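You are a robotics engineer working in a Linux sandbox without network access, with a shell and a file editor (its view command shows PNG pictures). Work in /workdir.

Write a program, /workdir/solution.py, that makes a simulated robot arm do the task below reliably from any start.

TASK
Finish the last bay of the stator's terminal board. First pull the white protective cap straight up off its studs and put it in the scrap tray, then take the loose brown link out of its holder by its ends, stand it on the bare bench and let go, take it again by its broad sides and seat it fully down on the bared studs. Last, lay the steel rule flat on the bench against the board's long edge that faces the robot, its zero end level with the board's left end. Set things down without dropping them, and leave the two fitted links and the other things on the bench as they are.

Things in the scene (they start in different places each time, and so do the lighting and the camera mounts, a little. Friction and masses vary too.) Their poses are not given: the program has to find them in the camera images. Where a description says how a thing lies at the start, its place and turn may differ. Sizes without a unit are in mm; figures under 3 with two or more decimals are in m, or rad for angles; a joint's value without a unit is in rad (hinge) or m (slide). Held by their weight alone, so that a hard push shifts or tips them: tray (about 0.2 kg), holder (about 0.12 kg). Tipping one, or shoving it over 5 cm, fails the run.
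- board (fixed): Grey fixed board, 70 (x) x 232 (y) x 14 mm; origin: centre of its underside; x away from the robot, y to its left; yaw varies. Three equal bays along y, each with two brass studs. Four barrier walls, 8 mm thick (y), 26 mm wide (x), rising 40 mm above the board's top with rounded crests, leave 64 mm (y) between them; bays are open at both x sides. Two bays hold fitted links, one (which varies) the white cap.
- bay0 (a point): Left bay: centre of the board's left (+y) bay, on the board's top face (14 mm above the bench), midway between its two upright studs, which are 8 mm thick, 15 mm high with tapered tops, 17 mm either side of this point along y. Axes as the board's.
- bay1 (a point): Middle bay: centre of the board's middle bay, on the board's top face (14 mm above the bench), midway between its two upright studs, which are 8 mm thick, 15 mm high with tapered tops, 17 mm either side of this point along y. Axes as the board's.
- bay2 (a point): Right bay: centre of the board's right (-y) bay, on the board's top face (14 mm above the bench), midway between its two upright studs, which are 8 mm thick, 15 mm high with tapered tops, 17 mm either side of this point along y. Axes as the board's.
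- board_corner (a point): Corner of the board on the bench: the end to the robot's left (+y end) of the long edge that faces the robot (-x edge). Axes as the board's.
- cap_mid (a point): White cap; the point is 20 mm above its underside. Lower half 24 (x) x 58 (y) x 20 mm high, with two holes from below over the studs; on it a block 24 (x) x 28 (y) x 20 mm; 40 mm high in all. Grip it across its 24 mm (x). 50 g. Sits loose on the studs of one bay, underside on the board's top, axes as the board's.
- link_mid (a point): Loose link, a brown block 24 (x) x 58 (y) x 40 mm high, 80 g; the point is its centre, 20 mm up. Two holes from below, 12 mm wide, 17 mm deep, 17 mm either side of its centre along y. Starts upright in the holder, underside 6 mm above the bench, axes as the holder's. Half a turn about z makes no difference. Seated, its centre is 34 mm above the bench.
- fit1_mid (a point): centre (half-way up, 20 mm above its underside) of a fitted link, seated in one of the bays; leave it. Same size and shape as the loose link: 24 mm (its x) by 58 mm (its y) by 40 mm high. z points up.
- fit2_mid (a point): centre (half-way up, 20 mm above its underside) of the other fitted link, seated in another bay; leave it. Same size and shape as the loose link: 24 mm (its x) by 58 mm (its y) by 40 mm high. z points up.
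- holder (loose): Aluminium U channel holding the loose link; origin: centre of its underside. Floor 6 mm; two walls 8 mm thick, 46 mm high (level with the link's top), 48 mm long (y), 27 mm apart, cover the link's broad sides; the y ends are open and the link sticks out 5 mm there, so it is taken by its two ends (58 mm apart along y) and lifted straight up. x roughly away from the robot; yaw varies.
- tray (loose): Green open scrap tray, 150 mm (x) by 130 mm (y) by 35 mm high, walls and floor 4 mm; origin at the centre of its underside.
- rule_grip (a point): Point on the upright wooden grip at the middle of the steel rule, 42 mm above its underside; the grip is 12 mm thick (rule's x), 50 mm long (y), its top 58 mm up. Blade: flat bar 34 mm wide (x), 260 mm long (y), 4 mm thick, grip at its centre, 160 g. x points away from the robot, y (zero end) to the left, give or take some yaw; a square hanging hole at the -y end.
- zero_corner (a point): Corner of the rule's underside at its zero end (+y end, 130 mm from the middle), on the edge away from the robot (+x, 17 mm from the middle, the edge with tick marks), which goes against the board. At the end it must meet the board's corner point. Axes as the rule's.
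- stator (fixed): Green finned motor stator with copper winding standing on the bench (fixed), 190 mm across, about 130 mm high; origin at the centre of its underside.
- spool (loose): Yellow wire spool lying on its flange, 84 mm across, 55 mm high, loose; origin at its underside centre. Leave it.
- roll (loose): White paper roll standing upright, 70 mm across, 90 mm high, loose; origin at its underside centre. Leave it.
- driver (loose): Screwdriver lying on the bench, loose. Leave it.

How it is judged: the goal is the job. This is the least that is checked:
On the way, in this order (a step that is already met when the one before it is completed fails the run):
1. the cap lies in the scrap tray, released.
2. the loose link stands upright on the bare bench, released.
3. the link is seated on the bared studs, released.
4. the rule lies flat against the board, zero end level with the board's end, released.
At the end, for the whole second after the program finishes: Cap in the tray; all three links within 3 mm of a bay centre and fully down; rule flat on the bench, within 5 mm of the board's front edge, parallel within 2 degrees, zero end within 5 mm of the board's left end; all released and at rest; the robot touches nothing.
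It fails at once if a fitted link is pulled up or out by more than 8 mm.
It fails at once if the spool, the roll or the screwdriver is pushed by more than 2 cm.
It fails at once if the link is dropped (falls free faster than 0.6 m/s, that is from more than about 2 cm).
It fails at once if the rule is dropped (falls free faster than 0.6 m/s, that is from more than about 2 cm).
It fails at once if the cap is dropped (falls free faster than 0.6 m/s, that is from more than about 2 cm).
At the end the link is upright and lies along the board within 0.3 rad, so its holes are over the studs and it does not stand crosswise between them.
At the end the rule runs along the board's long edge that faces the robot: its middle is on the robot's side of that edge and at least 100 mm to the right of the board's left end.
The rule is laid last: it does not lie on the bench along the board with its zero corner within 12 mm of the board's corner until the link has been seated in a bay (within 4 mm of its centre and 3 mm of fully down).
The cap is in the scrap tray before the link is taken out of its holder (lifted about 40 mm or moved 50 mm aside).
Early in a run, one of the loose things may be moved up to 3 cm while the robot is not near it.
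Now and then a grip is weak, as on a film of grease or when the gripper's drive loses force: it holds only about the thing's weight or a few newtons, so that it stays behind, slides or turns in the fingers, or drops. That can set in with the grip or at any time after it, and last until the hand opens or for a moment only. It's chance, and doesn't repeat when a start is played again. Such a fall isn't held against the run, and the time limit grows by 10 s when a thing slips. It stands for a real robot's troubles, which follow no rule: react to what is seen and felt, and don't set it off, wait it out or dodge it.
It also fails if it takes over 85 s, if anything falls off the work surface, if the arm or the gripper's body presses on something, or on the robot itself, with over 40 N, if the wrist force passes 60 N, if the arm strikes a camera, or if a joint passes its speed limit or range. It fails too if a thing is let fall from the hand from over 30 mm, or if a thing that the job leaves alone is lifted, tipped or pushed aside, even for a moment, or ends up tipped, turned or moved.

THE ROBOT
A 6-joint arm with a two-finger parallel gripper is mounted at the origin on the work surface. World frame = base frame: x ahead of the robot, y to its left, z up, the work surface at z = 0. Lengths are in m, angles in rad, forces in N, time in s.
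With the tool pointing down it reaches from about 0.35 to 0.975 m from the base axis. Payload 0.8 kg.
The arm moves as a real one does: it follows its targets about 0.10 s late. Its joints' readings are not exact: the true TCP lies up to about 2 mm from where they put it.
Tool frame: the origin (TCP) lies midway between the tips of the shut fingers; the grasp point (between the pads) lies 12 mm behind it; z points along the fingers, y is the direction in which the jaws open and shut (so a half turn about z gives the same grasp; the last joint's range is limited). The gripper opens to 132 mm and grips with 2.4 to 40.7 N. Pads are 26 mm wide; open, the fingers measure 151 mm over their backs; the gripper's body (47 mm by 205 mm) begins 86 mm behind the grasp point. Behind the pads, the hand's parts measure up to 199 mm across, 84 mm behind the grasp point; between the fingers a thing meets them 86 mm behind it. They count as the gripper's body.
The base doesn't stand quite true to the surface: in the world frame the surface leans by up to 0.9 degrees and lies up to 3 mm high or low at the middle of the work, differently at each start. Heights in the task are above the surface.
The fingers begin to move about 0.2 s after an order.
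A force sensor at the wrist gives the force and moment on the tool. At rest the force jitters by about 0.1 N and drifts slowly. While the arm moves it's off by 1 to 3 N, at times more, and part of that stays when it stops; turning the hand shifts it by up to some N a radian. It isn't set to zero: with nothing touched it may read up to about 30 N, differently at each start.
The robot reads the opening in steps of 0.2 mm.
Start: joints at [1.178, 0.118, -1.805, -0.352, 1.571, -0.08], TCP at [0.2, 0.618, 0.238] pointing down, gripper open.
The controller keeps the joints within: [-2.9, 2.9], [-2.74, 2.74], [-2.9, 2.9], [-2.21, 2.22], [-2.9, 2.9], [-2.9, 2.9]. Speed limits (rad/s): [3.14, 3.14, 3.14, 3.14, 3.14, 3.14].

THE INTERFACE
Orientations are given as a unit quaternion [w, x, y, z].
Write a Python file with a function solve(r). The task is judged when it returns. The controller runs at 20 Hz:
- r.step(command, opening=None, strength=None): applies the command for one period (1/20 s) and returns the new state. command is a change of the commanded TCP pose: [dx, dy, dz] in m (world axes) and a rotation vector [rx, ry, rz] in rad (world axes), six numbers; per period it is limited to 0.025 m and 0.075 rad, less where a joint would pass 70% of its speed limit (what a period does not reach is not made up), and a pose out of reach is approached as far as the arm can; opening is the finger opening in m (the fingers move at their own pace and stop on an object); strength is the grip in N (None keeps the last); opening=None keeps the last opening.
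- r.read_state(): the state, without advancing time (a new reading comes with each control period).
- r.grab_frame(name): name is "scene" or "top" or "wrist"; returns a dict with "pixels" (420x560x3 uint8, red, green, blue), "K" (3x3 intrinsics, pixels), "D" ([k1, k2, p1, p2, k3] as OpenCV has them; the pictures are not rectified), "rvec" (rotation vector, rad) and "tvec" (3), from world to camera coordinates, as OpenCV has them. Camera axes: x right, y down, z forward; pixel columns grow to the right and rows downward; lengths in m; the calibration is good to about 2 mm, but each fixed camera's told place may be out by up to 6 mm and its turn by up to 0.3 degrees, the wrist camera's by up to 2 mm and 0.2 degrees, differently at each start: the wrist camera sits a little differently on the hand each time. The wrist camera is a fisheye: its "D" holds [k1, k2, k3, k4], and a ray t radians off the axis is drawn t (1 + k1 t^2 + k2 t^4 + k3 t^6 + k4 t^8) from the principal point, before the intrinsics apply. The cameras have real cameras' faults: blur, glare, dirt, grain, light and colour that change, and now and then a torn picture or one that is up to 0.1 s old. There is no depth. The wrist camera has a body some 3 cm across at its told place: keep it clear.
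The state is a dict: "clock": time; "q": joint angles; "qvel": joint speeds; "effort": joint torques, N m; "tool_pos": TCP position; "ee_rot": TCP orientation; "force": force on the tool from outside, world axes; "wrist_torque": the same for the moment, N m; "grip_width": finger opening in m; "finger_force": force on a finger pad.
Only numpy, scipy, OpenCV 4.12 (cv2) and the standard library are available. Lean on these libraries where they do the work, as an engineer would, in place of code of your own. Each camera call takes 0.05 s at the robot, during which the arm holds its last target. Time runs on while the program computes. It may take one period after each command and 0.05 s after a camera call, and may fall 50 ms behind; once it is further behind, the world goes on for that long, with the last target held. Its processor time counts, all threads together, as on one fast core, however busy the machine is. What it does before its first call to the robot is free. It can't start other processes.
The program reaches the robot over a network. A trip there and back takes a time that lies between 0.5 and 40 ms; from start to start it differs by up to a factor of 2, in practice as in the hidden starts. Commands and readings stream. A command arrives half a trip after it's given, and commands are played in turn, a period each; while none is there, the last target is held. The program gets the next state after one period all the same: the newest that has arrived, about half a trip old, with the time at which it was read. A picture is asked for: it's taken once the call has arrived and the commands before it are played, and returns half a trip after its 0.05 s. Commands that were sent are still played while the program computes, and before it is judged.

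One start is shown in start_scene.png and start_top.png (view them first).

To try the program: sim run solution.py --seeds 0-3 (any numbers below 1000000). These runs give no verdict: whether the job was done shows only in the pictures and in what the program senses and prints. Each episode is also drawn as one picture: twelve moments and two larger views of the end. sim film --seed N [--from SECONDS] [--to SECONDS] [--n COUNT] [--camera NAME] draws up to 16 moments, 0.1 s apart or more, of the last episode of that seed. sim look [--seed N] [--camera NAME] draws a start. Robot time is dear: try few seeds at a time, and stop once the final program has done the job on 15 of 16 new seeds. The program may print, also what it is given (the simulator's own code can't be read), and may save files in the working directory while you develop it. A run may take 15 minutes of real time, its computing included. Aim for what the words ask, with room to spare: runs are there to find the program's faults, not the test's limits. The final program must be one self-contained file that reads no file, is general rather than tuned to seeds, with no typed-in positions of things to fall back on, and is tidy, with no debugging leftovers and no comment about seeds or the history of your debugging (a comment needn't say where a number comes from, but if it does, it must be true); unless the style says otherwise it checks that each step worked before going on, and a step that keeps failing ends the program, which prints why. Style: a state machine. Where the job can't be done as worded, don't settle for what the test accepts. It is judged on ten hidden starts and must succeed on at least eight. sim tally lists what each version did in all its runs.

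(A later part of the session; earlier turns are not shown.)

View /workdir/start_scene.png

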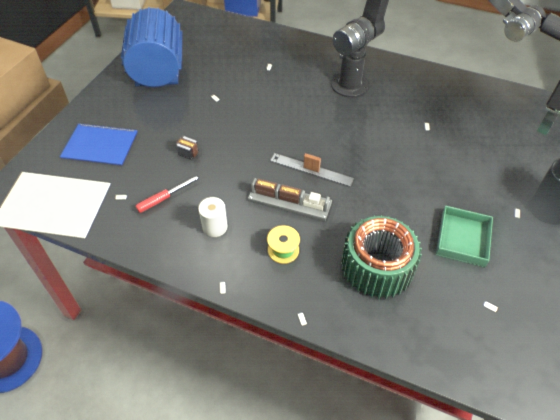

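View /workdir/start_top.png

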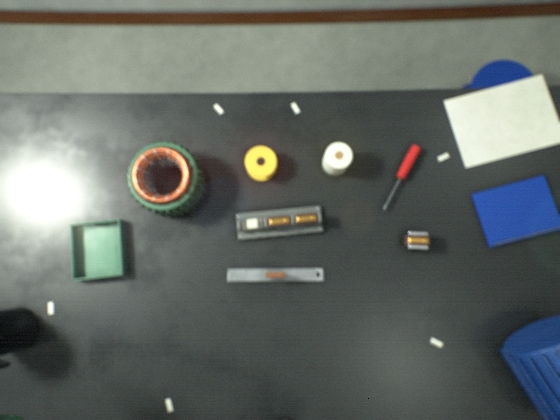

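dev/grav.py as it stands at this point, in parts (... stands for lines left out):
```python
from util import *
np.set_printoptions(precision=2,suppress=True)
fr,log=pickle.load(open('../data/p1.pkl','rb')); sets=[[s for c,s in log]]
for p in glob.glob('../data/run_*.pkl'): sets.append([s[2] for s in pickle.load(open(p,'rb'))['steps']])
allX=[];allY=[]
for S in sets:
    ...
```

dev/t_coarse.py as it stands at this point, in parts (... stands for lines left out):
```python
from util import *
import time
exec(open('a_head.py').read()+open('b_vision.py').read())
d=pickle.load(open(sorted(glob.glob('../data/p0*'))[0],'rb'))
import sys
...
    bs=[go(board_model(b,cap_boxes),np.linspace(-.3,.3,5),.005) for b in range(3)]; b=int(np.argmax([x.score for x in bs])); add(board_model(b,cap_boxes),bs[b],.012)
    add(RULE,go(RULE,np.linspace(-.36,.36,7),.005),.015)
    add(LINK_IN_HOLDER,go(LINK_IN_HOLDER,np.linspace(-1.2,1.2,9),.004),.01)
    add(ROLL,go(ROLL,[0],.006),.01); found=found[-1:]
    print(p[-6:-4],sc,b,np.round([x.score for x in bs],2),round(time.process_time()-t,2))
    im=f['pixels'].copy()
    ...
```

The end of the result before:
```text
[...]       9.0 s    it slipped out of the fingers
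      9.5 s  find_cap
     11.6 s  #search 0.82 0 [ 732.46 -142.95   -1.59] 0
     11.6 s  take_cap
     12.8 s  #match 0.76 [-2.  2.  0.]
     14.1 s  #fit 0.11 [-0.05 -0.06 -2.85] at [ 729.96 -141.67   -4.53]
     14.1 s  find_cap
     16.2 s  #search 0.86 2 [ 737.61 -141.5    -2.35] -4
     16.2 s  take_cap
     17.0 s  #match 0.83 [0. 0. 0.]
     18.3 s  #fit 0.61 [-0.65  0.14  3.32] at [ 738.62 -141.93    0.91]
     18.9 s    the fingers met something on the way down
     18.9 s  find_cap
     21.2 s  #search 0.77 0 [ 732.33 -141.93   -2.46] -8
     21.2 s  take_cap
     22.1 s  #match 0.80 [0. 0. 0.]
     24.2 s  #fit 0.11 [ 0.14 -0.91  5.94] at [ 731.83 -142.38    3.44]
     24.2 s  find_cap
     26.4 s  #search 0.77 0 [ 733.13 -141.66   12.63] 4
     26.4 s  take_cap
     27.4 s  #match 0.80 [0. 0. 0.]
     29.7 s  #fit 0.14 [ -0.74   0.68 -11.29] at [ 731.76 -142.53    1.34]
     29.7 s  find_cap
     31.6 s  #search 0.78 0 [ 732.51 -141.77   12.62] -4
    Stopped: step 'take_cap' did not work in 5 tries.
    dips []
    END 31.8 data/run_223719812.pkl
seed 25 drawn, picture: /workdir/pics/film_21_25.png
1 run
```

```bash
cd /workdir/dev; head -22 ../data/o_b.txt; cat > ex.py <<'E'
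exec(open('replay.py').read())
t=[]
for run,idx in (('223674852',[0,2]),('223689442',[2,3,6,7]),('223649181',[5,-1]),('223719812',[5,6,7,10])):
    L=pickle.load(open(f'../data/run_{run}.pkl','rb'))
    for i in idx:
        im=L['frames'][i]['pixels'].copy()
        if i!=0: im=cv2.resize(im[40:320,100:473],(560,420),interpolation=cv2.INTER_CUBIC)
        cv2.putText(im,f'{run} {i}',(4,14),0,.5,(0,255,255)); t.append(im)
save('m.png',np.vstack([np.hstack(t[i:i+3]) for i in range(0,12,3)]))
E
python3 ex.py
```

View /workdir/pics/m.png

```text
seed 23: ran (31.69 s, 2.07 s of it while the program computed)
  peaks (forces smoothed over 0.04 s; joint_speed as a share of its limit): {'wrist_N': 2.12, 'joint_speed': 0.52}
  printed:
      0.0 s  survey
      0.1 s  #find 0.82 [748. 232.] 0
      0.1 s  #find 0.89 [396.  337.6] 7
      0.1 s  #find 0.85 [420.  30.] 3
      0.1 s  #find 0.82 [530.  45.] -7
      0.1 s  #find 0.84 [ 548. -392.] -21
      0.1 s  #find 0.88 [ 800. -186.] 0
      0.1 s  measure_board
      3.3 s  #board 0.45 0.54 [ 531.93   44.35    3.26   -5.44   -5.93 -125.02]
      6.1 s  survey
      6.1 s  #find 0.82 [748. 232.] 0
      6.1 s  #find 0.89 [396. 336.] 7
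      6.1 s  #find 0.85 [408.  20.] 3
      6.1 s  #find 0.82 [530.  45.] -7
      6.1 s  #find 0.84 [ 548. -392.] -21
      6.1 s  #find 0.88 [ 800. -186.] 0
      6.1 s  measure_board
      9.7 s  #board 0.44 0.66 [ 532.04   44.44    3.16   -5.54   -8.84 -123.81]
     12.4 s  survey
```

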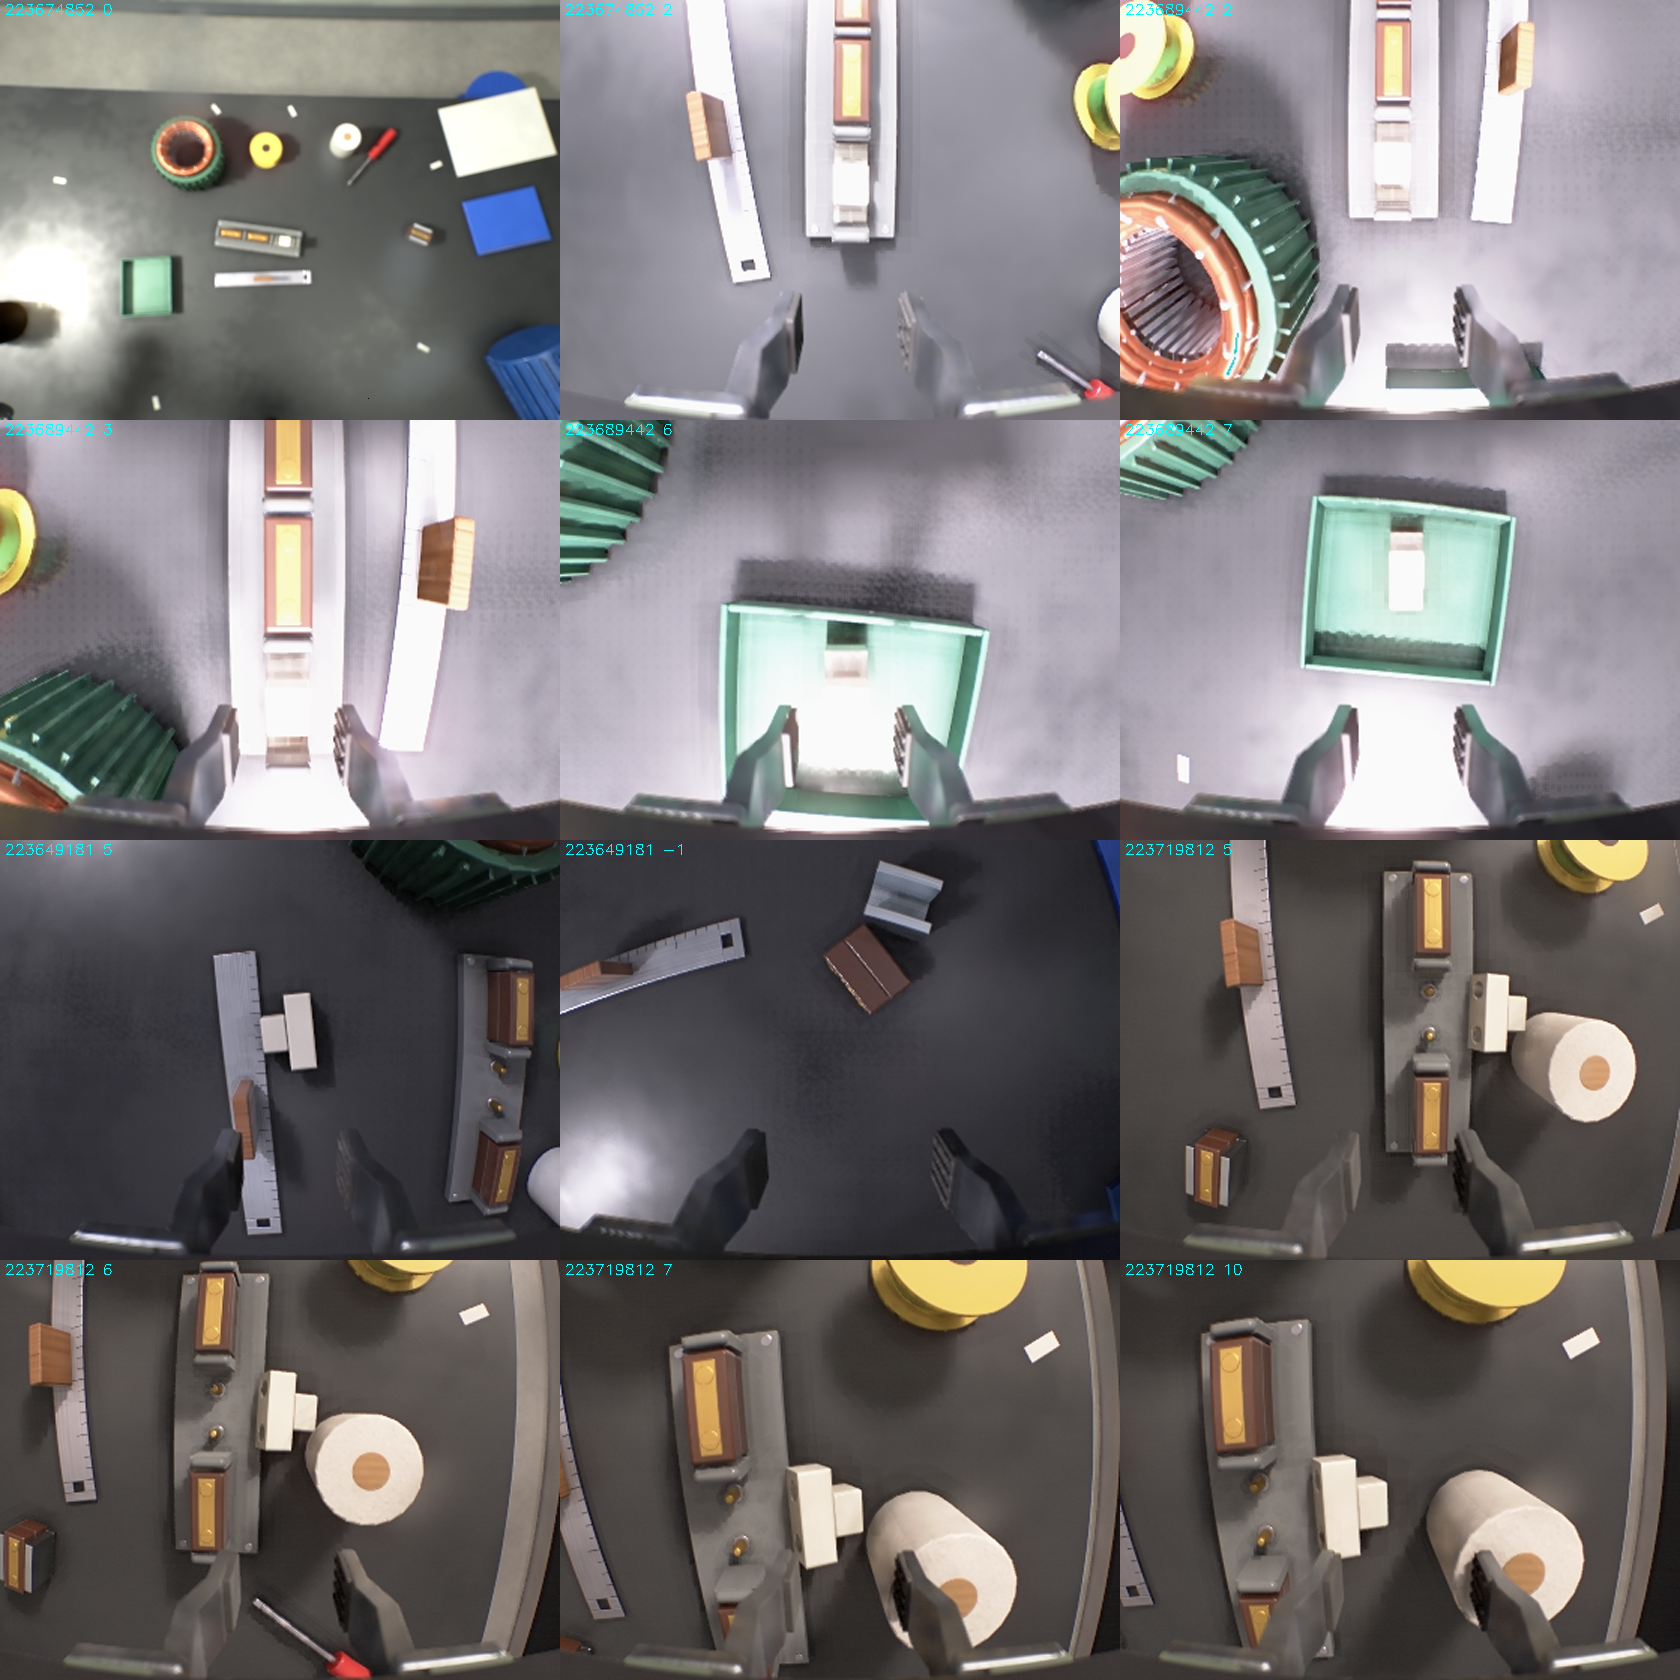

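```bash
cd /workdir/dev; cat > ex.py <<'E'
exec(open('replay.py').read())
for p in sorted(glob.glob('../data/run_*.pkl')):
    L=pickle.load(open(p,'rb'))
    if not L['fits']: continue
    F=L['fits'][1]; v=V(L,F['views'][0]); o=[]
    for b in (1,.35,.1):
        sc=[]
        for k in range(3):
            m=board_model(k,cap_boxes); m.channels=np.float32(OPPONENT*[[b],[1],[1]]); sc.append(v.match_near(m,F['T'],.02,.1,.002).score)
        o.append(np.sort(sc)[::-1][:2])
    s=''
    for m,sel in ((LINK_IN_HOLDER,lambda F:len(F['boxes'])==4),(LINK,lambda F:len(F['boxes'])==2 and F['boxes'][1][2]==BRASS),(RULE,lambda F:F['boxes'][-1][2]==WOOD)):
        G=[G for G in L['fits'] if sel(G) and len(G['views'])==2]
        if G:
            r=[]
            for b in (1,.35,.1):
                m.channels=np.float32(OPPONENT*[[b],[1],[1]]); r.append(V(L,G[0]['views'][0]).match_near(m,G[0]['T'],.02,.1,.002).score)
            s+=str(np.array(r))
    print(p[-13:-4],*o,s,int(np.median(v.pixels[:280])))
E
python3 ex.py
```

```text
223015350 [0.85 0.51] [0.94 0.54] [0.98 0.56] [0.91 0.96 0.97][0.92 0.96 0.97][0.88 0.89 0.91] 68
223316351 [0.82 0.49] [0.93 0.54] [0.97 0.57] [0.87 0.95 0.98][0.94 0.98 0.98][0.88 0.89 0.93] 58
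223316963 [0.81 0.55] [0.92 0.56] [0.96 0.57] [0.91 0.96 0.97][0.90 0.95 0.96][0.88 0.89 0.93] 104
223317275 [0.76 0.56] [0.90 0.60] [0.94 0.61] [0.93 0.97 0.98][0.93 0.96 0.97][0.88 0.89 0.92] 102
223319418 [0.84 0.47] [0.95 0.55] [0.98 0.58] [0.92 0.96 0.98][0.93 0.96 0.97][0.88 0.88 0.92] 104
223484389 [0.84 0.56] [0.93 0.62] [0.96 0.64] [0.93 0.96 0.96][0.94 0.97 0.97][0.81 0.85 0.89] 68
223489767 [0.80 0.53] [0.93 0.54] [0.97 0.56] [0.92 0.97 0.98][0.92 0.97 0.98][0.82 0.85 0.90] 94
223503682 [0.75 0.53] [0.83 0.53] [0.86 0.55] [0.84 0.90 0.92][0.87 0.94 0.96][0.83 0.76 0.74] 110
223506716 [0.81 0.47] [0.94 0.53] [0.98 0.55] [0.92 0.96 0.98][0.94 0.98 0.98][0.90 0.93 0.95] 91
223536958 [0.84 0.55] [0.94 0.61] [0.96 0.62] [0.93 0.97 0.98][0.93 0.97 0.98][0.84 0.87 0.92] 57
223542051 [0.87 0.47] [0.95 0.57] [0.98 0.60] [0.91 0.96 0.98][0.95 0.98 0.98][0.88 0.89 0.94] 60
223556568 [0.85 0.52] [0.95 0.55] [0.98 0.57] [0.92 0.97 0.98][0.94 0.98 0.98][0.87 0.82 0.84] 57
223570265 [0.75 0.59] [0.88 0.59] [0.93 0.60] [0.92 0.95 0.96][0.93 0.96 0.97][0.70 0.77 0.89] 58
223649181 [0.84 0.52] [0.94 0.54] [0.97 0.56] [0.92 0.96 0.97] 60
223674852 [0.45 0.39] [0.64 0.51] [0.74 0.58]  152
223689442 [0.68 0.45] [0.82 0.51] [0.87 0.53]  170
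223719812 [0.85 0.55] [0.94 0.58] [0.97 0.60]  72
```

```bash
cd /workdir/dev; python3 - <<'E'
s=open('b_vision.py').read()
s=s.replace('''    """A thing made of boxes.  Its origin is the centre of its underside."""

    def __init__(self, boxes, level, brightness=1.0):
        self.boxes = boxes
''','''    """A thing made of boxes.  Its origin is the centre of its underside.

    It is told by its colours, which survive glare, and by its brightness with the given weight.
    """

    def __init__(self, boxes, level, brightness=0.15, ground=BENCH):
        self.boxes, self.ground = boxes, ground
''')
s=s.replace('''        self.corners = self.low''','''        self.size = self.high.max(axis=0) - self.low.min(axis=0)
        self.top = self.high[:, 2].max()
        self.corners = self.low''')
s=s.replace("np.full((*size, 3), BENCH, np.uint8)","np.full((*size, 3), model.ground, np.uint8)")
i=s.index('def cap_boxes'); j=s.index('def board_model')
s=s[:i]+'''def cap_boxes(y=0, z=0):
    return [box((24, 58, 20), z, y=y, colour=(200, 200, 190)), box((24, 28, 20), z + 20, y=y, colour=WHITE)]


'''+s[j:]
i=s.index('LINK = Model'); j=s.index('\n\n# ---------------------------------------------------------------- seeing')
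s=s[:i]+'''LINK = Model(link_boxes(), 40)
LINK_LYING = Model([box((40, 58, 24), colour=BROWN)], 24)
LINK_INVERTED = Model([box((24, 58, 40), colour=BROWN)], 40)
HOLDER = Model([box((8, 48, 46), -6, x, colour=STEEL) for x in (-17.5, 17.5)], 40)     # about the link's origin
LINK_IN_HOLDER = Model(HOLDER.boxes + link_boxes(), 40, 0.5)
CAP = Model(cap_boxes(), 40, 1)
CAPS = [CAP,
        Model([box((20, 58, 24), x=-10, colour=WHITE), box((20, 28, 24), x=10, colour=WHITE)], 24, 1),
        Model([box((24, 28, 20), colour=WHITE), box((24, 58, 20), 20, colour=WHITE)], 40, 1)]
CAPS_IN_TRAY = [Model(m.boxes, m.level / MM, 0.3, GREEN) for m in CAPS]
RULE = Model([box((34, 260, 4), colour=STEEL, edge=ANY), box((12, 50, 54), 4, colour=WOOD, edge=REDDER)], 4, 0.5)
TRAY = Model([box((150, 130, 35), colour=GREEN)], 35, 0.1)
SPOOL = Model(ring_boxes(26, 24, 55, YELLOW), 55)
ROLL = Model(ring_boxes(25, 16, 90, WHITE) + [box((22, 22, 90), colour=(225, 190, 145))], 90, 1)
STATOR = Model(ring_boxes(82, 22, 105, (45, 95, 70)) + ring_boxes(62, 20, 130, COPPER), 125, 0.2)
'''+s[j:]
s=s.replace("GREEN, COPPER = (70, 135, 100), (225, 135, 90)","GREEN, COPPER, YELLOW = (70, 135, 100), (225, 135, 90), (235, 225, 70)")
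s=s.replace("box((42, 205, 60), -158)","box((36, 205, 60), -158)")
s=s.replace('''def clearance(model, T, xy):
    """Distance over the bench from points to the rectangle that bounds the model at T."""
    local = (np.asarray(xy) - T[:2, 3]) @ pose(yaw=yaw_of(T))[:2, :2]
    low, high = model.low.min(axis=0)[:2], model.high.max(axis=0)[:2]
    return norm(np.maximum(np.maximum(low - local, local - high), 0), axis=-1)
''','''def clearance(model, T, xy, above=-np.inf):
    """Distance over the bench from points to the rectangle round the model's boxes that reach above a height."""
    local = (np.asarray(xy) - T[:2, 3]) @ pose(yaw=yaw_of(T))[:2, :2]
    tall = (T[2, 3] + model.high[:, 2] > above)[:, None]
    low, high = np.where(tall, model.low, 1).min(axis=0)[:2], np.where(tall, model.high, -1).max(axis=0)[:2]
    return norm(np.maximum(np.maximum(low - local, local - high), 0), axis=-1)
''')
open('b_vision.py','w').write(s)

s=open('d_job.py').read()
def rep(a,b,new):
    global s
    i=s.index(a); j=s.index(b,i+1); s=s[:i]+new+s[j:]
def sub(a,b):
    global s
    assert a in s,a
    s=s.replace(a,b)
rep('BY_ENDS = Grasp','class Job','''

def by_ends(model):
    return Grasp(model, model.size[1], 0.0, min(30 * MM, model.top - 9 * MM))


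''')
s=s.replace("top_of(model)","model.top").replace("top_of(self.grasp.model)","self.grasp.model.top")
sub('''TRIES = 5
''','''TRIES = 5
VIEWPOINTS = [(0, 0, 0), (0, 0, 0), (-0.06, 0, 0), (0.06, 0, 0), (0, 0.06, 0)]     # one per try, against glare
''')
sub('''        self.visits = Counter()
''','''        self.lateral = 0.0                  # where the wrist camera sees the middle of the jaws
        self.visits = Counter()
        self.attempt = 1                    # how often the running state has been entered
''')
sub('''            if self.visits[name] > TRIES:''','''            self.attempt = self.visits[name]
            if self.attempt > TRIES:''')
sub('''        _, self.roll = find([ROLL], 0, 1, 6 * MM)
''','''        _, self.spool = find([SPOOL], 0, 1, 6 * MM)
        _, self.roll = find([ROLL], 0, 1, 6 * MM)
''')
sub('''        view = self.look_at(self.board @ pose((0, BAY_Y[self.bay] * 0.7, 0)), self.across(self.board))
''','''        view = self.look_at(self.board @ pose((0, BAY_Y[self.bay] / 2, 0)), self.across(self.board))
''')
sub('''            self.arm.move(hand(kinematics''','''            if self.attempt != 3:
                return self.measure_board
            self.arm.move(hand(kinematics''')
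rep('        self.cap, self.cap_view','        self.rule = self.on_bench','''        self.cap, self.cap_grasp = self.seat(), self.by_sides(CAP, self.seat())
        self.holder = self.on_bench(self.holder, 6 * MM)
        self.link, self.link_grasp = self.holder, by_ends(LINK_IN_HOLDER)
''')
rep('        view, self.cap_view','    def scrap_cap','''        if self.attempt == 1:       # still on its studs, so the board's pose gives its place
            self.arm.move(self.fingers_at(self.cap_grasp, self.cap, -20 * MM), 0.2)
            self.arm.settle(2 * MM)
            taken = self.grip(self.cap_grasp, self.cap)
        else:
            taken = self.take(self.cap_grasp, self.cap)
        return self.scrap_cap if taken else self.find_cap

''')
sub('''        if tray.score < 0.4:
            return self.scrap_cap
''','''        if tray.score < 0.4:        # hidden by the hand or by glare: ask the fixed cameras as well
            tray = max((v.match_near(TRAY, self.on_bench(self.tray), 0.05, 0.3, 4 * MM) for v in arm.overview()),
                       key=lambda m: m.score)
        if tray.score < 0.4:
            return self.scrap_cap
''')
rep('    def check_cap','    # ------------------------------------------------------------ states: the link','''    def check_cap(self):
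        model = CAPS_IN_TRAY[CAPS.index(self.cap_grasp.model)]
        cap = self.arm.picture().match_near(model, self.on_bench(self.cap, 4 * MM), 0.02, 0.2, 2 * MM)
        self.say(f"#cap in tray {cap.score:.2f}")
        return self.take_link if cap.score > MATCHED and self.in_tray(cap.pose) else self.find_cap

    def find_cap(self):
        near_tray = clearance(TRAY, self.tray, self.last_seen[:2, 3]) < 0.06
        index, self.cap = self.search("cap", CAPS + CAPS_IN_TRAY * int(near_tray), [(ROLL, self.roll, 15 * MM)], 0.55)
        if self.in_tray(self.cap):
            return self.take_link
        self.cap_grasp = self.roomiest_grasp(CAPS[index % len(CAPS)], self.cap)
        return self.take_cap

''')
rep('        self.spot = self.free_spot()','    def seat_link','''        self.spot = self.free_spot(to_turn=self.link_grasp.model in (LINK_LYING, LINK_INVERTED))
        if not self.take(self.link_grasp, self.link):
            return self.find_link
        if self.grasp.model is LINK_IN_HOLDER:
            self.grasp, self.holder = self.grasp._replace(model=LINK), self.last_seen
        return self.stand_link

    def stand_link(self):
        self.carry_to(at_height(self.hand_for(self.spot), self.arm.goal[2, 3]))
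        if not self.lower(self.spot, 4 * MM if self.check_hold(self.arm.picture()) else 10 * MM):
            return self.stand_link
        self.link = self.let_go()
        return self.retake_link if self.grasp.model is LINK else self.right_link

    def right_link(self):
        """Give a fallen link a quarter turn: grip its ends with the hand leaning one way, then lean it the other."""
        arm, model = self.arm, self.grasp.model
        lean = 1 if self.strap_faces_camera(arm.picture()) else -1
        tool = (self.link @ pose((lean * 4 * MM, 0, 23 * MM), turn=(0, lean * QUARTER / 2, 0))
                @ hand((0, 0, -12 * MM), 0))
        self.grasp = by_ends(LINK if model is LINK_LYING else LINK_LYING)
        arm.opening = self.grasp.width + 2 * PLAY
        arm.move(shifted(tool, 40 * MM * UP))
        arm.settle(2 * MM)
        if not self.descend_and_shut(tool):
            return self.find_link
        turned = self.link @ pose((-lean * model.size[0] / 2, 0, model.top / 2), turn=(0, lean * QUARTER, 0))
        self.in_tool = inv(arm.tool) @ turned
        arm.rise(arm.goal[2, 3] + 25 * MM)
        arm.move(self.hand_for(shifted(self.link, 25 * MM * UP)))
        arm.settle()
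        if not self.lower(self.link, 4 * MM):
            raise Failure("the link cannot be set down after turning it")
        self.link = self.let_go()
        arm.move(hand(self.link[:3, 3] + 0.08 * UP, yaw_of(self.link)))
        return self.retake_link if self.grasp.model is LINK else self.right_link

    def retake_link(self):
        self.stood = True
        return self.seat_link if self.take(self.by_sides(LINK, self.seat()), self.link) else self.find_link

''')
sub('''self.seat_link if self.visits["seat_link"] % 2 else''','''self.seat_link if self.attempt % 2 else''')
rep('    def check_link','    # ------------------------------------------------------------ states: the rule','''    def check_link(self):
        """Seen at a slant, a link that rests on the studs' tops shows about 7 mm out of place."""
        view = self.arm.picture()
        link = fit([view], LINK, self.seat(), RESTING * (1, 1, 0.1, 1, 1, 1))
        if link.score < FITTED:
            link = view.match_near(LINK, self.seat(), 12 * MM, 0, 1 * MM)
        self.say(f"#link {link.score:.2f} {(inv(self.seat()) @ link.pose)[:3, 3] / MM}")
        return self.take_rule if link.score > FITTED and self.is_seated(link.pose) else self.find_link

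    def find_link(self):
        models = [LINK, LINK_LYING, LINK_INVERTED]
        grip = (Model(RULE.boxes[1:], 0), self.rule, 10 * MM)
        index, self.link = self.search("link", models, self.fitted_links() + [grip], 0.7)
        self.link_grasp = by_ends(models[index])
        if models[index] is not LINK:
            return self.take_link
        if self.stood and norm(twist(self.link, self.seat())[:2]) < 4 * MM and self.visits["check_link"] < 2:
            self.arm.move(hand(self.seat()[:3, 3] + 70 * MM * UP, self.across(self.board)), 0.2)
            return self.check_link
        on_bench = abs(twist(self.on_bench(self.link), self.link)[2]) < 10 * MM
        if self.stood and on_bench and self.finger_room(self.by_sides(LINK, self.seat()), self.link) > 3 * MM:
            return self.retake_link
        self.link_grasp = self.roomiest_grasp(LINK, self.link)
        return self.take_link

''')
sub('''        grasp = Grasp(RULE, 12 * MM, self.side * QUARTER, 24 * MM)
''','''        grasp = self.by_sides(RULE, self.rule, self.rule_goal(0))
''')
sub('''self.search([Grasp(RULE, 0, 0, 0)], [], "rule")''','''self.search("rule", [RULE], [], 0.6)''')
rep('    def body_clears_stator','    def yaw_clear_of_stator','''    def is_seated(self, T):
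        return np.abs((inv(self.seat()) @ T)[:3, 3]).max() < 3 * MM

    def fitted_links(self):
        return [(LINK, self.board @ pose((0, y, 0)), 2 * MM) for i, y in enumerate(BAY_Y) if i != self.bay]

    def body_clears_stator(self, tool):
        return clearance(hand_model(0), tool, self.stator[:2, 3]) > (95 + 20) * MM

    def by_sides(self, model, *places):
        """Grasp across the thing's x: less deep if at one of the places the gripper's body is over the stator."""
        depth = model.top - 12 * MM
        if not all(self.body_clears_stator(hand(T[:3, 3], self.across(T))) for T in places):
            depth = model.top - (40 if model is RULE else 26) * MM
        width = 12 * MM if model is RULE else model.size[0]
        return Grasp(model, width, self.side * QUARTER, np.clip(depth, 14 * MM, 28 * MM))

    def finger_room(self, grasp, T):
        """Least gap between the open fingers at a thing and the things round it."""
        tool = self.fingers_at(grasp, T, grasp.depth)
        outline = [(x, side * (grasp.width / 2 + PLAY + y), 0)
                   for x in (-13 * MM, 0, 13 * MM) for y in (0, 10 * MM) for side in (-1, 1)]
        others = ((board_model(self.bay), self.board), (HOLDER, self.holder), (RULE, self.rule), (TRAY, self.tray),
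                  (ROLL, self.roll), (SPOOL, self.spool), (STATOR, self.stator))
        return min(clearance(m, where, apply(tool, outline)[:, :2], tool[2, 3] - 3 * MM).min() for m, where in others)

    def roomiest_grasp(self, model, T):
        """By the ends, which suits a leaning thing too, unless the sides give the fingers more room."""
        return max(by_ends(model), self.by_sides(model, T), key=lambda g: min(self.finger_room(g, T), 4 * MM))

''')
rep('    def free_spot','    # ------------------------------------------------------------ looking','''    def free_spot(self, to_turn):
        """A place on the bare bench on the way from the link to its bay, with room for the fingers.

        To turn a fallen link there, the hand needs more room, and leans along the circle round the base.
        """
        cell = 6 * MM
        masks, (grid, _) = zip(*(clutter(v, WORK_CENTRE[:2], (0.55, 0.7), cell) for v in self.overview))
        room = cv2.distanceTransform(np.uint8(~np.any(masks, axis=0)), cv2.DIST_L2, 5) * cell
        for model, T, margin in ((STATOR, self.stator, 0.05), (TRAY, self.tray, 0), (RULE, self.rule, 0),
                                 (board_model(0), self.board, 0), (HOLDER, self.holder, 0)):
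            room = np.minimum(room, clearance(model, T, grid) - margin)
        radius = norm(grid, axis=2)
        cost = norm(grid - self.link[:2, 3], axis=2) + norm(grid - self.seat()[:2, 3], axis=2)
        cost += 20 * np.maximum((0.12 if to_turn else 0.09) - room, 0)
        cost += 5 * np.maximum(grid[..., 0] - self.board[0, 3], 0)
        for lean in (-0.17, 0.17) if to_turn else ():
            wrist = (grid + lean * grid[..., ::-1] * (-1, 1) / radius[..., None] - grid[0, 0]) / cell
            there = cv2.remap(np.float32(room), np.float32(wrist[..., ::-1]), None, cv2.INTER_NEAREST)
            cost += 10 * np.maximum(0.05 - there, 0)
        cost[(radius < 0.45) | (grid[..., 0] < 0.3)] = np.inf
        best = np.unravel_index(np.argmin(cost), cost.shape)
        self.say(f"#spot {grid[best]} {room[best]:.3f}")
        if room[best] < 0.06:
            raise Failure("there is no bare bench to stand the link on")
        x, y = grid[best]
        return self.on_bench(pose((x, y, 0), wrap(np.arctan2(y, x) + QUARTER, np.pi) if to_turn else yaw_of(self.board)))

''')
sub('''        over = hand((*T[:2, 3], HIGH), yaw) @ pose((-CAMERA_OFFSET, 0, 0))
''','''        over = shifted(hand((*T[:2, 3], HIGH), yaw) @ pose((-CAMERA_OFFSET, 0, 0)), VIEWPOINTS[self.attempt - 1])
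''')
sub('camera straight above T','camera above T')
rep('    def search','    def remeasure_board','''    def search(self, name, models, avoid, least):
        """Look round where a thing was last seen.  Returns which of the models fits best, and its pose."""
        self.arm.rise(HIGH)
        around = self.on_bench(self.last_seen, 10 * MM)
        for reach in (0.08, 0.18):
            view, results = self.look_at(around, np.clip(yaw_of(self.arm.goal), -1.7, 1.7)), []
            for index, model in enumerate(models):
                yaws = np.linspace(-np.pi, np.pi, 24, endpoint=False)
                rough = view.match(model, around[:3, 3], (reach, reach), yaws, 3 * MM, avoid).pose
                ray = rough[:3, 3] + model.level * UP - view.eye
                for rise in np.array([-10, 5, 20, 35]) * MM:
                    guess = shifted(rough, ray * rise / ray[2])
                    results.append((view.match_near(model, guess, 6 * MM, 0.15, 1.5 * MM), index))
            found, index = max(results, key=lambda result: result[0].score)
            self.say(f"#search {found.score:.2f} {index} {found.pose[:3, 3] / MM} {np.degrees(yaw_of(found.pose)):.0f} {np.array([r[0].score for r in results])}")
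            if found.score > least:
                return index, pose(found.pose[:3, 3], wrap(yaw_of(found.pose), 2 * np.pi))
        raise Failure(f"the {name} is not to be found lying in a way it could be taken")

    def strap_faces_camera(self, view):
        """Whether the brass strap shows on the +x face of the lying link."""
        def yellowness(heights):
            points = [(20 * MM, y, z * MM) for y in np.linspace(-20 * MM, 20 * MM, 21) for z in heights]
            colours = view.sample(view.project(apply(self.link, points))[None])[0]
            return np.percentile(colours[:, 1] - colours[:, 2], 85)

        self.say(f"#strap {yellowness(range(2, 23, 2)):.1f} {yellowness(range(34, 50, 2)):.1f}")
        return yellowness(range(2, 23, 2)) > yellowness(range(34, 50, 2)) + 12

''')
rep('    def check_hold','    # ------------------------------------------------------------ handling','''    def check_hold(self, view):
        """Update where the held thing sits.  False if it is seen to have shifted sideways or turned."""
        def best(downs, pitches, *slack):
            starts = [pose((0, 0, down * MM), turn=(0, pitch, 0)) @ self.in_tool for down in downs for pitch in pitches]
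            return max((self.fit_in_hand(view, start, 0.3 * MM, *slack) for start in starts), key=lambda m: m.score)

        firm = True
        now = best([0], [0], 0.1 * MM, 1 * MM, 0.002)
        self.say(f"#hold {now.score:.2f} {twist(self.in_tool, now.pose) / MM}")
        if now.score < 0.7:
            downs = range(-6, 25, 6)
            slid = best(downs, [0], 0.1 * MM, 5 * MM, 0.002)
            now = max(now, slid, key=lambda m: m.score)
            if now.score < 0.7:
                turned = best(downs, [0, -0.15, 0.15, -0.35, 0.35], 4 * MM, 4 * MM, 0.08)
                if turned.score > max(now.score + 0.3, 0.6):
                    now, firm = turned, False
            self.say(f"#hold {slid.score:.2f} {now.score:.2f} {twist(self.in_tool, now.pose) / MM}")
        if now.score > FITTED:
            if not firm or norm(twist(self.in_tool, now.pose)[:3]) > 2 * MM:
                self.say(f"  it has {'slid' if firm else 'shifted or turned'} in the fingers")
            self.in_tool = now.pose
        view.covers.append((self.grasp.model, view.tool @ self.in_tool))
        return firm

''')
rep('    def take(self','    def carry_to','''    @staticmethod
    def fingers_at(grasp, T, depth):
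        return hand(apply(T, (grasp.model.top - depth) * UP), yaw_of(T) + grasp.turn)

    def take(self, grasp, T):
        """Measure the thing near T from above and at a slant, then grip and lift it.  True if it is held."""
        arm, model = self.arm, grasp.model
        half_turns = np.round((yaw_of(T) + grasp.turn) / np.pi) if abs(yaw_of(T) + grasp.turn) > 2.1 else 0
        if model is CAPS[1]:        # the one shape that half a turn changes
            grasp = grasp._replace(turn=grasp.turn - half_turns * np.pi)
        else:
            T = T @ pose(yaw=half_turns * np.pi)
        self.last_seen, arm.opening = T, grasp.width + 2 * PLAY
        far = self.look_at(T, yaw_of(T) + grasp.turn)
        rough = far.match_near(model, T, 0.045, 0.3, 2 * MM, self.fitted_links())
        self.say(f"#match {rough.score:.2f} {twist(T, rough.pose)[:3] / MM}")
        if rough.score < MATCHED:
            return False
        T = self.last_seen = fit([far], model, rough.pose, RESTING * (1, 1, 0.2, 1, 1, 1)).pose
        arm.move(self.fingers_at(grasp, T, -28 * MM), 0.2)
        near = arm.picture()
        starts = [T]
        if model is not RULE and (again := near.match_near(model, T, 0.015, 0, 1 * MM)).score > MATCHED:
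            starts.insert(0, triangulate([far, near], [T, again.pose], model))
        found = max((fit([far, near], model, start, RESTING) for start in starts), key=lambda m: m.score)
        if len(model.points) and found.score < FITTED:
            found = fit([far], model, T, RESTING * (1, 1, 0.2, 1, 1, 1))
            if found.score < FITTED and self.attempt == 1:
                return False
        self.say(f"#fit {found.score:.2f} {twist(T, found.pose)[:3] / MM} at {found.pose[:3, 3] / MM}")
        return self.grip(grasp, at_height(found.pose, max(found.pose[2, 3], self.on_bench(T)[2, 3] - 4 * MM)))

    def grip(self, grasp, T):
        """Go down on the thing at T, grip it and lift it straight up.  True if it is held."""
        arm, model = self.arm, grasp.model
        self.grasp, self.last_seen = grasp, T
        if not self.descend_and_shut(self.fingers_at(grasp, T, grasp.depth)):
            return False
        # The jaws have squared and centred the thing; it has not moved along them or up.
        view = arm.picture()
        x, _, z = apply(inv(view.tool) @ T, model.level * UP)
        self.in_tool = shifted(inv(hand((0, 0, 0), grasp.turn)), (x, self.lateral, z + model.level))
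        found = self.fit_in_hand(view, self.in_tool, 3 * MM, 0.3 * MM, 0.3 * MM, 0.002)
        self.say(f"#in hand {found.score:.2f} {self.in_tool[:3, 3] / MM} {found.pose[:3, 3] / MM}")
        if found.score > FITTED:
            self.in_tool, self.lateral = found.pose, found.pose[1, 3]
        arm.rise(max(self.hand_for(self.on_bench(T, CARRY))[2, 3], arm.goal[2, 3] + 15 * MM), 0.09)
        return True

    def descend_and_shut(self, tool):
        """True if the fingers get to the tool pose and shut firmly at the expected width."""
        arm = self.arm
        if not arm.descend(tool, 0.09 if self.attempt == 1 else 0.05):
            self.say("  the fingers met something on the way down")
            return False
        arm.settle(2 * MM)
        for _ in range(2):
            force = arm.grip()
            self.say(f"#grip {arm.width / MM:.1f} {force:.1f} {twist(arm.goal, arm.tool)[:3] / MM}")
            if abs(arm.width - self.grasp.width) < 5 * MM and force > STRENGTH / 2:
                arm.held_width = arm.width
                return True
            self.say(f"  poor grip: {arm.width / MM:.1f} mm, {force:.1f} N")
            arm.release(self.grasp.width + 2 * PLAY)
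        return False

''')
open('d_job.py','w').write(s)
s=open('t_coarse.py').read()
s=s.replace("add(ROLL,go(ROLL,[0],.006),.01); found=found[-1:]","add(SPOOL,go(SPOOL,[0],.006),.01); add(ROLL,go(ROLL,[0],.006),.01)").replace("in found:","in found[1:]:")
open('t_coarse.py','w').write(s)
E
sh mk.sh; python3 t_coarse.py scene | cut -c1-70; cp ../pics/m.png ../pics/m2.png;  python3 t_coarse.py top | cut -c1-70; cd ..; sim run dev/run.py --seeds 23-24 > data/o2.txt; cut -c1-170 data/o2.txt
```

View /workdir/pics/m2.png

```text
10 [0.69, 0.79, 0.65, 0.84, 0.85, 0.94, 0.86] 0 [0.65 0.65 0.65] 0.33
11 [0.72, 0.91, 0.92, 0.8, 0.91, 0.94, 0.85] 2 [0.91 0.65 0.92] 0.31
12 [0.62, 0.66, 0.88, 0.79, 0.89, 0.91, 0.72] 0 [0.88 0.58 0.59] 0.31
13 [0.63, 0.71, 0.88, 0.81, 0.87, 0.87, 0.82] 0 [0.88 0.65 0.84] 0.3
14 [0.69, 0.94, 0.56, 0.76, 0.8, 0.93, 0.74] 1 [0.55 0.56 0.52] 0.3
15 [0.67, 0.8, 0.65, 0.82, 0.82, 0.95, 0.88] 0 [0.65 0.64 0.64] 0.32
16 [0.66, 0.84, 0.7, 0.76, 0.88, 0.94, 0.82] 0 [0.7  0.6  0.53] 0.31
17 [0.67, 0.86, 0.86, 0.76, 0.86, 0.89, 0.83] 2 [0.72 0.6  0.86] 0.31
18 [0.67, 0.88, 0.82, 0.8, 0.9, 0.94, 0.86] 2 [0.55 0.49 0.82] 0.33
19 [0.68, 0.91, 0.88, 0.64, 0.92, 0.93, 0.81] 2 [0.86 0.44 0.88] 0.32
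20 [0.75, 0.91, 0.93, 0.81, 0.87, 0.94, 0.83] 1 [0.67 0.93 0.56] 0.3
21 [0.66, 0.68, 0.91, 0.82, 0.88, 0.88, 0.85] 2 [0.64 0.62 0.91] 0.31
10 [0.83, 0.91, 0.95, 0.88, 0.93, 0.89, 0.92] 1 [0.65 0.95 0.65] 0.37
11 [0.6, 0.56, 0.68, 0.38, 0.77, 0.67, 0.58] 0 [0.68 0.59 0.6 ] 0.3
12 [0.83, 0.92, 0.96, 0.89, 0.93, 0.86, 0.88] 0 [0.96 0.64 0.8 ] 0.3
13 [0.8, 0.9, 0.94, 0.82, 0.93, 0.94, 0.94] 0 [0.94 0.59 0.94] 0.29
14 [0.8, 0.9, 0.97, 0.84, 0.96, 0.88, 0.9] 1 [0.67 0.97 0.65] 0.29
15 [0.83, 0.92, 0.9, 0.87, 0.94, 0.89, 0.93] 1 [0.66 0.9  0.66] 0.29
16 [0.84, 0.9, 0.93, 0.88, 0.93, 0.88, 0.91] 0 [0.93 0.62 0.91] 0.28
17 [0.87, 0.9, 0.97, 0.91, 0.95, 0.9, 0.94] 2 [0.93 0.64 0.97] 0.27
18 [0.71, 0.83, 0.82, 0.74, 0.85, 0.53, 0.89] 2 [0.79 0.61 0.82] 0.28
19 [0.88, 0.89, 0.98, 0.92, 0.95, 0.95, 0.94] 0 [0.98 0.61 0.95] 0.28
20 [0.86, 0.66, 0.97, 0.79, 0.93, 0.94, 0.92] 1 [0.71 0.97 0.65] 0.27
21 [0.83, 0.92, 0.95, 0.89, 0.96, 0.91, 0.92] 2 [0.79 0.66 0.95] 0.28
22 [0.88, 0.9, 0.96, 0.9, 0.91, 0.9, 0.93] 1 [0.64 0.96 0.64] 0.28
23 [0.88, 0.9, 0.97, 0.86, 0.92, 0.93, 0.93] 2 [0.96 0.66 0.97] 0.28
24 [0.88, 0.86, 0.96, 0.86, 0.94, 0.95, 0.96] 0 [0.96 0.66 0.93] 0.28
25 [0.79, 0.9, 0.95, 0.85, 0.94, 0.94, 0.93] 1 [0.62 0.95 0.6 ] 0.28
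26 [0.83, 0.88, 0.97, 0.85, 0.95, 0.91, 0.94] 2 [0.95 0.61 0.97] 0.28
27 [0.83, 0.92, 0.96, 0.91, 0.94, 0.92, 0.92] 0 [0.96 0.65 0.94] 0.27
28 [0.72, 0.91, 0.97, 0.87, 0.93, 0.89, 0.95] 2 [0.85 0.65 0.97] 0.28
29 [0.81, 0.85, 0.94, 0.9, 0.94, 0.94, 0.94] 0 [0.94 0.63 0.94] 0.27
30 [0.87, 0.91, 0.98, 0.86, 0.95, 0.93, 0.94] 0 [0.98 0.78 0.92] 0.28
31 [0.86, 0.87, 0.96, 0.85, 0.94, 0.93, 0.93] 2 [0.92 0.63 0.96] 0.28
32 [0.64, 0.88, 0.95, 0.84, 0.92, 0.94, 0.95] 1 [0.65 0.95 0.7 ] 0.27
33 [0.88, 0.85, 0.98, 0.91, 0.95, 0.92, 0.93] 2 [0.85 0.64 0.98] 0.27
seed 23: ran (51.72 s, 0.58 s of it while the program computed)
  peaks (forces smoothed over 0.04 s; joint_speed as a share of its limit): {'wrist_N': 15.38, 'joint_speed': 0.46}
  printed:
      0.0 s  survey
      0.1 s  #find 0.82 [748. 232.] 0
      0.1 s  #find 0.89 [396.  337.6] 7
      0.1 s  #find 0.85 [421.  30.] 3
      0.1 s  #find 0.95 [530.  45.] -7
      0.1 s  #find 0.90 [ 548.  -394.4] -21
      0.1 s  #find 0.94 [766.4  33.6] 0
      0.1 s  #find 0.88 [ 800. -186.] 0
      0.1 s  measure_board
      3.3 s  #board 0.75 0.80 [ 531.87   44.      1.5    -6.42   -7.95 -125.28]
      3.3 s  take_cap
      6.1 s  #grip 23.8 28.0 [0.22 0.34 0.42]
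      6.2 s  #in hand 0.00 [-0.21  0.   12.42] [-0.21  0.   12.42]
      7.2 s  scrap_cap
      9.4 s  #tray 0.70 [ 0.    0.   -1.55]
        touch True moved 11.5 of 23.0 peak 7.1 z 14.9
     12.9 s  check_cap
     13.1 s  #cap in tray 0.90
     13.1 s  take_link
     13.1 s  #spot [ 0.53 -0.2 ] 0.090
     16.6 s  #match 0.89 [-2.  6.  0.]
     17.9 s  #fit 0.71 [0.04 0.11 0.36] at [ 545.74 -388.11   11.44]
     19.5 s  #grip 57.9 28.0 [0.12 0.07 0.37]
     19.6 s  #in hand 0.83 [-0.01  0.   10.77] [-0.14  0.2  10.71]
     20.7 s  stand_link
     22.2 s  #hold 0.84 [ 0.01  0.03  0.02 -0.04  0.    1.67]
        touch True moved 6.4 of 15.0 peak 6.2 z 14.9
     25.6 s  retake_link
     27.6 s  #match 0.91 [ 2. -2.  0.]
     29.3 s  #fit 0.82 [-0.77  0.16 -0.16] at [ 531.72 -205.29    4.18]
     31.0 s  #grip 23.8 28.0 [0.06 0.   0.37]
     31.1 s  #in hand 0.58 [-0.02  0.2  12.77] [ 0.07  0.4  12.9 ]
     32.3 s  seat_link
     33.8 s  #hold 0.50 [-0.01  0.    0.14 -0.02 -0.13 -0.22]
     33.8 s  #hold 0.83 0.83 [-0.02  0.03  0.34 -0.01 -0.13  0.73]
     33.8 s  #board 0.78 [-0.6   0.34  0.37] -0.07
     35.5 s  #entry [ 0.14  0.2  19.36]
        touch True moved 19.2 of 25.0 peak 6.1 z 29.6
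     36.6 s  #seated [1.11 0.17 0.13]
     36.9 s  #eased [0.19 0.22 0.1 ]
     38.1 s  check_link
     38.3 s  #link 0.75 [-0.07  0.26  0.07]
     38.3 s  take_rule
     39.6 s  #match 0.73 [-12. -12.   0.]
     41.2 s  #fit 0.92 [-0.61  1.04 -1.4 ] at [409.21  20.33   0.57]
     42.8 s  #grip 11.8 28.0 [0.04 0.07 0.28]
     42.9 s  #in hand 0.86 [-0.06  0.4  30.28] [ 0.15  0.55 30.08]
     44.0 s  lay_rule
     45.1 s  #hold 0.92 [ 0.03  0.1  -0.44  0.3   0.36 -1.72]
     45.1 s  #board 0.97 [-0.48 -0.4   0.1 ] 0.13
        touch True moved 8.2 of 15.0 peak 6.0 z 30.8
        touch True moved 4.9 of 8.0 peak 11.6 z 31.0
     49.1 s  check_rule
     50.3 s  #board 0.92 [ 0.83 -0.12  0.07] 0.04
     50.3 s    gap 0.2 mm, zero end -0.7 mm, +0.13 degrees
    Done.
    dips []
    END 50.3 data/run_223974252.pkl
seed 24: ran (54.85 s, 1.17 s of it while the program computed)
  peaks (forces smoothed over 0.04 s; joint_speed as a share of its limit): {'wrist_N': 18.72, 'joint_speed': 0.53}
  printed:
      0.0 s  survey
      0.1 s  #find 0.79 [679.2 248. ] 0
      0.1 s  #find 0.87 [440.8 411.2] -3
      0.1 s  #find 0.82 [436.  82.] -5
      0.1 s  #find 0.79 [525.  92.] 2
      0.1 s  #find 0.90 [ 552. -384.] 25
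      0.1 s  #find 0.95 [749.6  51.6] 0
      0.1 s  #find 0.91 [ 740. -150.] 0
      0.1 s  measure_board
      3.5 s  #board 0.89 0.89 [533.42  83.58  -0.54  14.78 -10.83  -4.66]
      3.5 s  take_cap
      6.7 s  #grip 23.8 28.0 [ 0.18 -0.26  0.3 ]
      6.8 s  #in hand 0.00 [-0.05  0.   26.31] [-0.05  0.   26.31]
      7.8 s  scrap_cap
      9.6 s  #tray 0.65 [ 28.   -16.     3.28]
        touch True moved 12.1 of 23.0 peak 6.2 z 33.1
     13.7 s  check_cap
     13.9 s  #cap in tray 0.39
     13.9 s  find_cap
     15.9 s  #search 0.79 3 [468.94 395.41   3.36] 3 [0.58 0.58 0.57 0.49 0.45 0.44 0.42 0.38 0.57 0.56 0.55 0.47 0.79 0.78 0.76 0.74 0.68 0.69 0.69 0.69 0.78 0.76 0.73 0
     15.9 s  take_link
     15.9 s  #spot [ 0.53 -0.17] 0.091
     19.4 s  #match 0.94 [ 4. -8.  0.]
     20.7 s  #fit 0.89 [-0.17  0.41  0.27] at [ 555.81 -392.32   -0.94]
     22.3 s  #grip 57.9 28.0 [-0.01 -0.18  0.43]
     22.5 s  #in hand 0.84 [ 0.08  0.   10.83] [-0.13 -1.24 10.84]
     23.5 s  stand_link
     25.1 s  #hold 0.83 [ 0.   -0.02 -0.01  0.03  0.17 -1.18]
        touch True moved 7.2 of 15.0 peak 7.1 z 6.8
     28.4 s  retake_link
     30.6 s  #match 0.88 [ 0. -4.  0.]
     32.3 s  #fit 0.93 [0.13 0.02 1.73] at [ 530.03 -170.01   -2.32]
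     33.7 s  #grip 23.8 28.0 [-0.04 -0.23  0.33]
     33.9 s  #in hand 0.67 [-0.18 -1.24 26.33] [-0.01 -1.17 26.36]
     35.0 s  seat_link
     36.9 s  #hold 0.50 [ 0.01 -0.01  0.78  0.01  0.01  1.29]
     36.9 s  #hold 0.50 0.50 [ 0.01 -0.01  0.78  0.01  0.01  1.29]
     36.9 s  #board 0.95 [ 0.03  0.07 -0.03] -0.03
     38.9 s  #entry [ 0.18  0.06 19.38]
        touch True moved 19.1 of 25.0 peak 16.9 z 41.9
     40.1 s  #seated [1.13 0.05 0.26]
     40.5 s  #eased [0.68 0.   0.36]
     41.6 s  check_link
     41.7 s  #link 0.50 [ 0.3   0.77 -0.01]
     41.7 s  take_rule
     43.0 s  #match 0.58 [  6. -10.   0.]
     44.8 s  #fit 0.84 [ 0.15 -0.06  0.7 ] at [442.16  73.28   0.19]
     46.4 s  #grip 11.8 28.0 [ 0.1  -0.14  0.31]
     46.5 s  #in hand 0.92 [-0.37 -1.17 30.31] [-0.62 -1.14 30.41]
     47.6 s  lay_rule
     48.4 s  #hold 1.00 [-0.01 -0.04  0.09 -0.14 -0.12 -0.  ]
     48.4 s  #board 0.91 [ 0.26 -0.66  0.04] 0.08
        touch True moved 6.2 of 15.0 peak 5.0 z 30.6
        touch True moved 4.9 of 8.0 peak 11.3 z 30.8
     52.3 s  check_rule
     53.4 s  #board 0.92 [-0.03  0.2  -0.12] 0.00
     53.4 s    gap 0.1 mm, zero end -0.3 mm, +0.08 degrees
    Done.
    dips []
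    END 53.5 data/run_223976792.pkl
seed 23 drawn, picture: /workdir/pics/film_23_23.png
seed 24 drawn, picture: /workdir/pics/film_23_24.png
2 run
```

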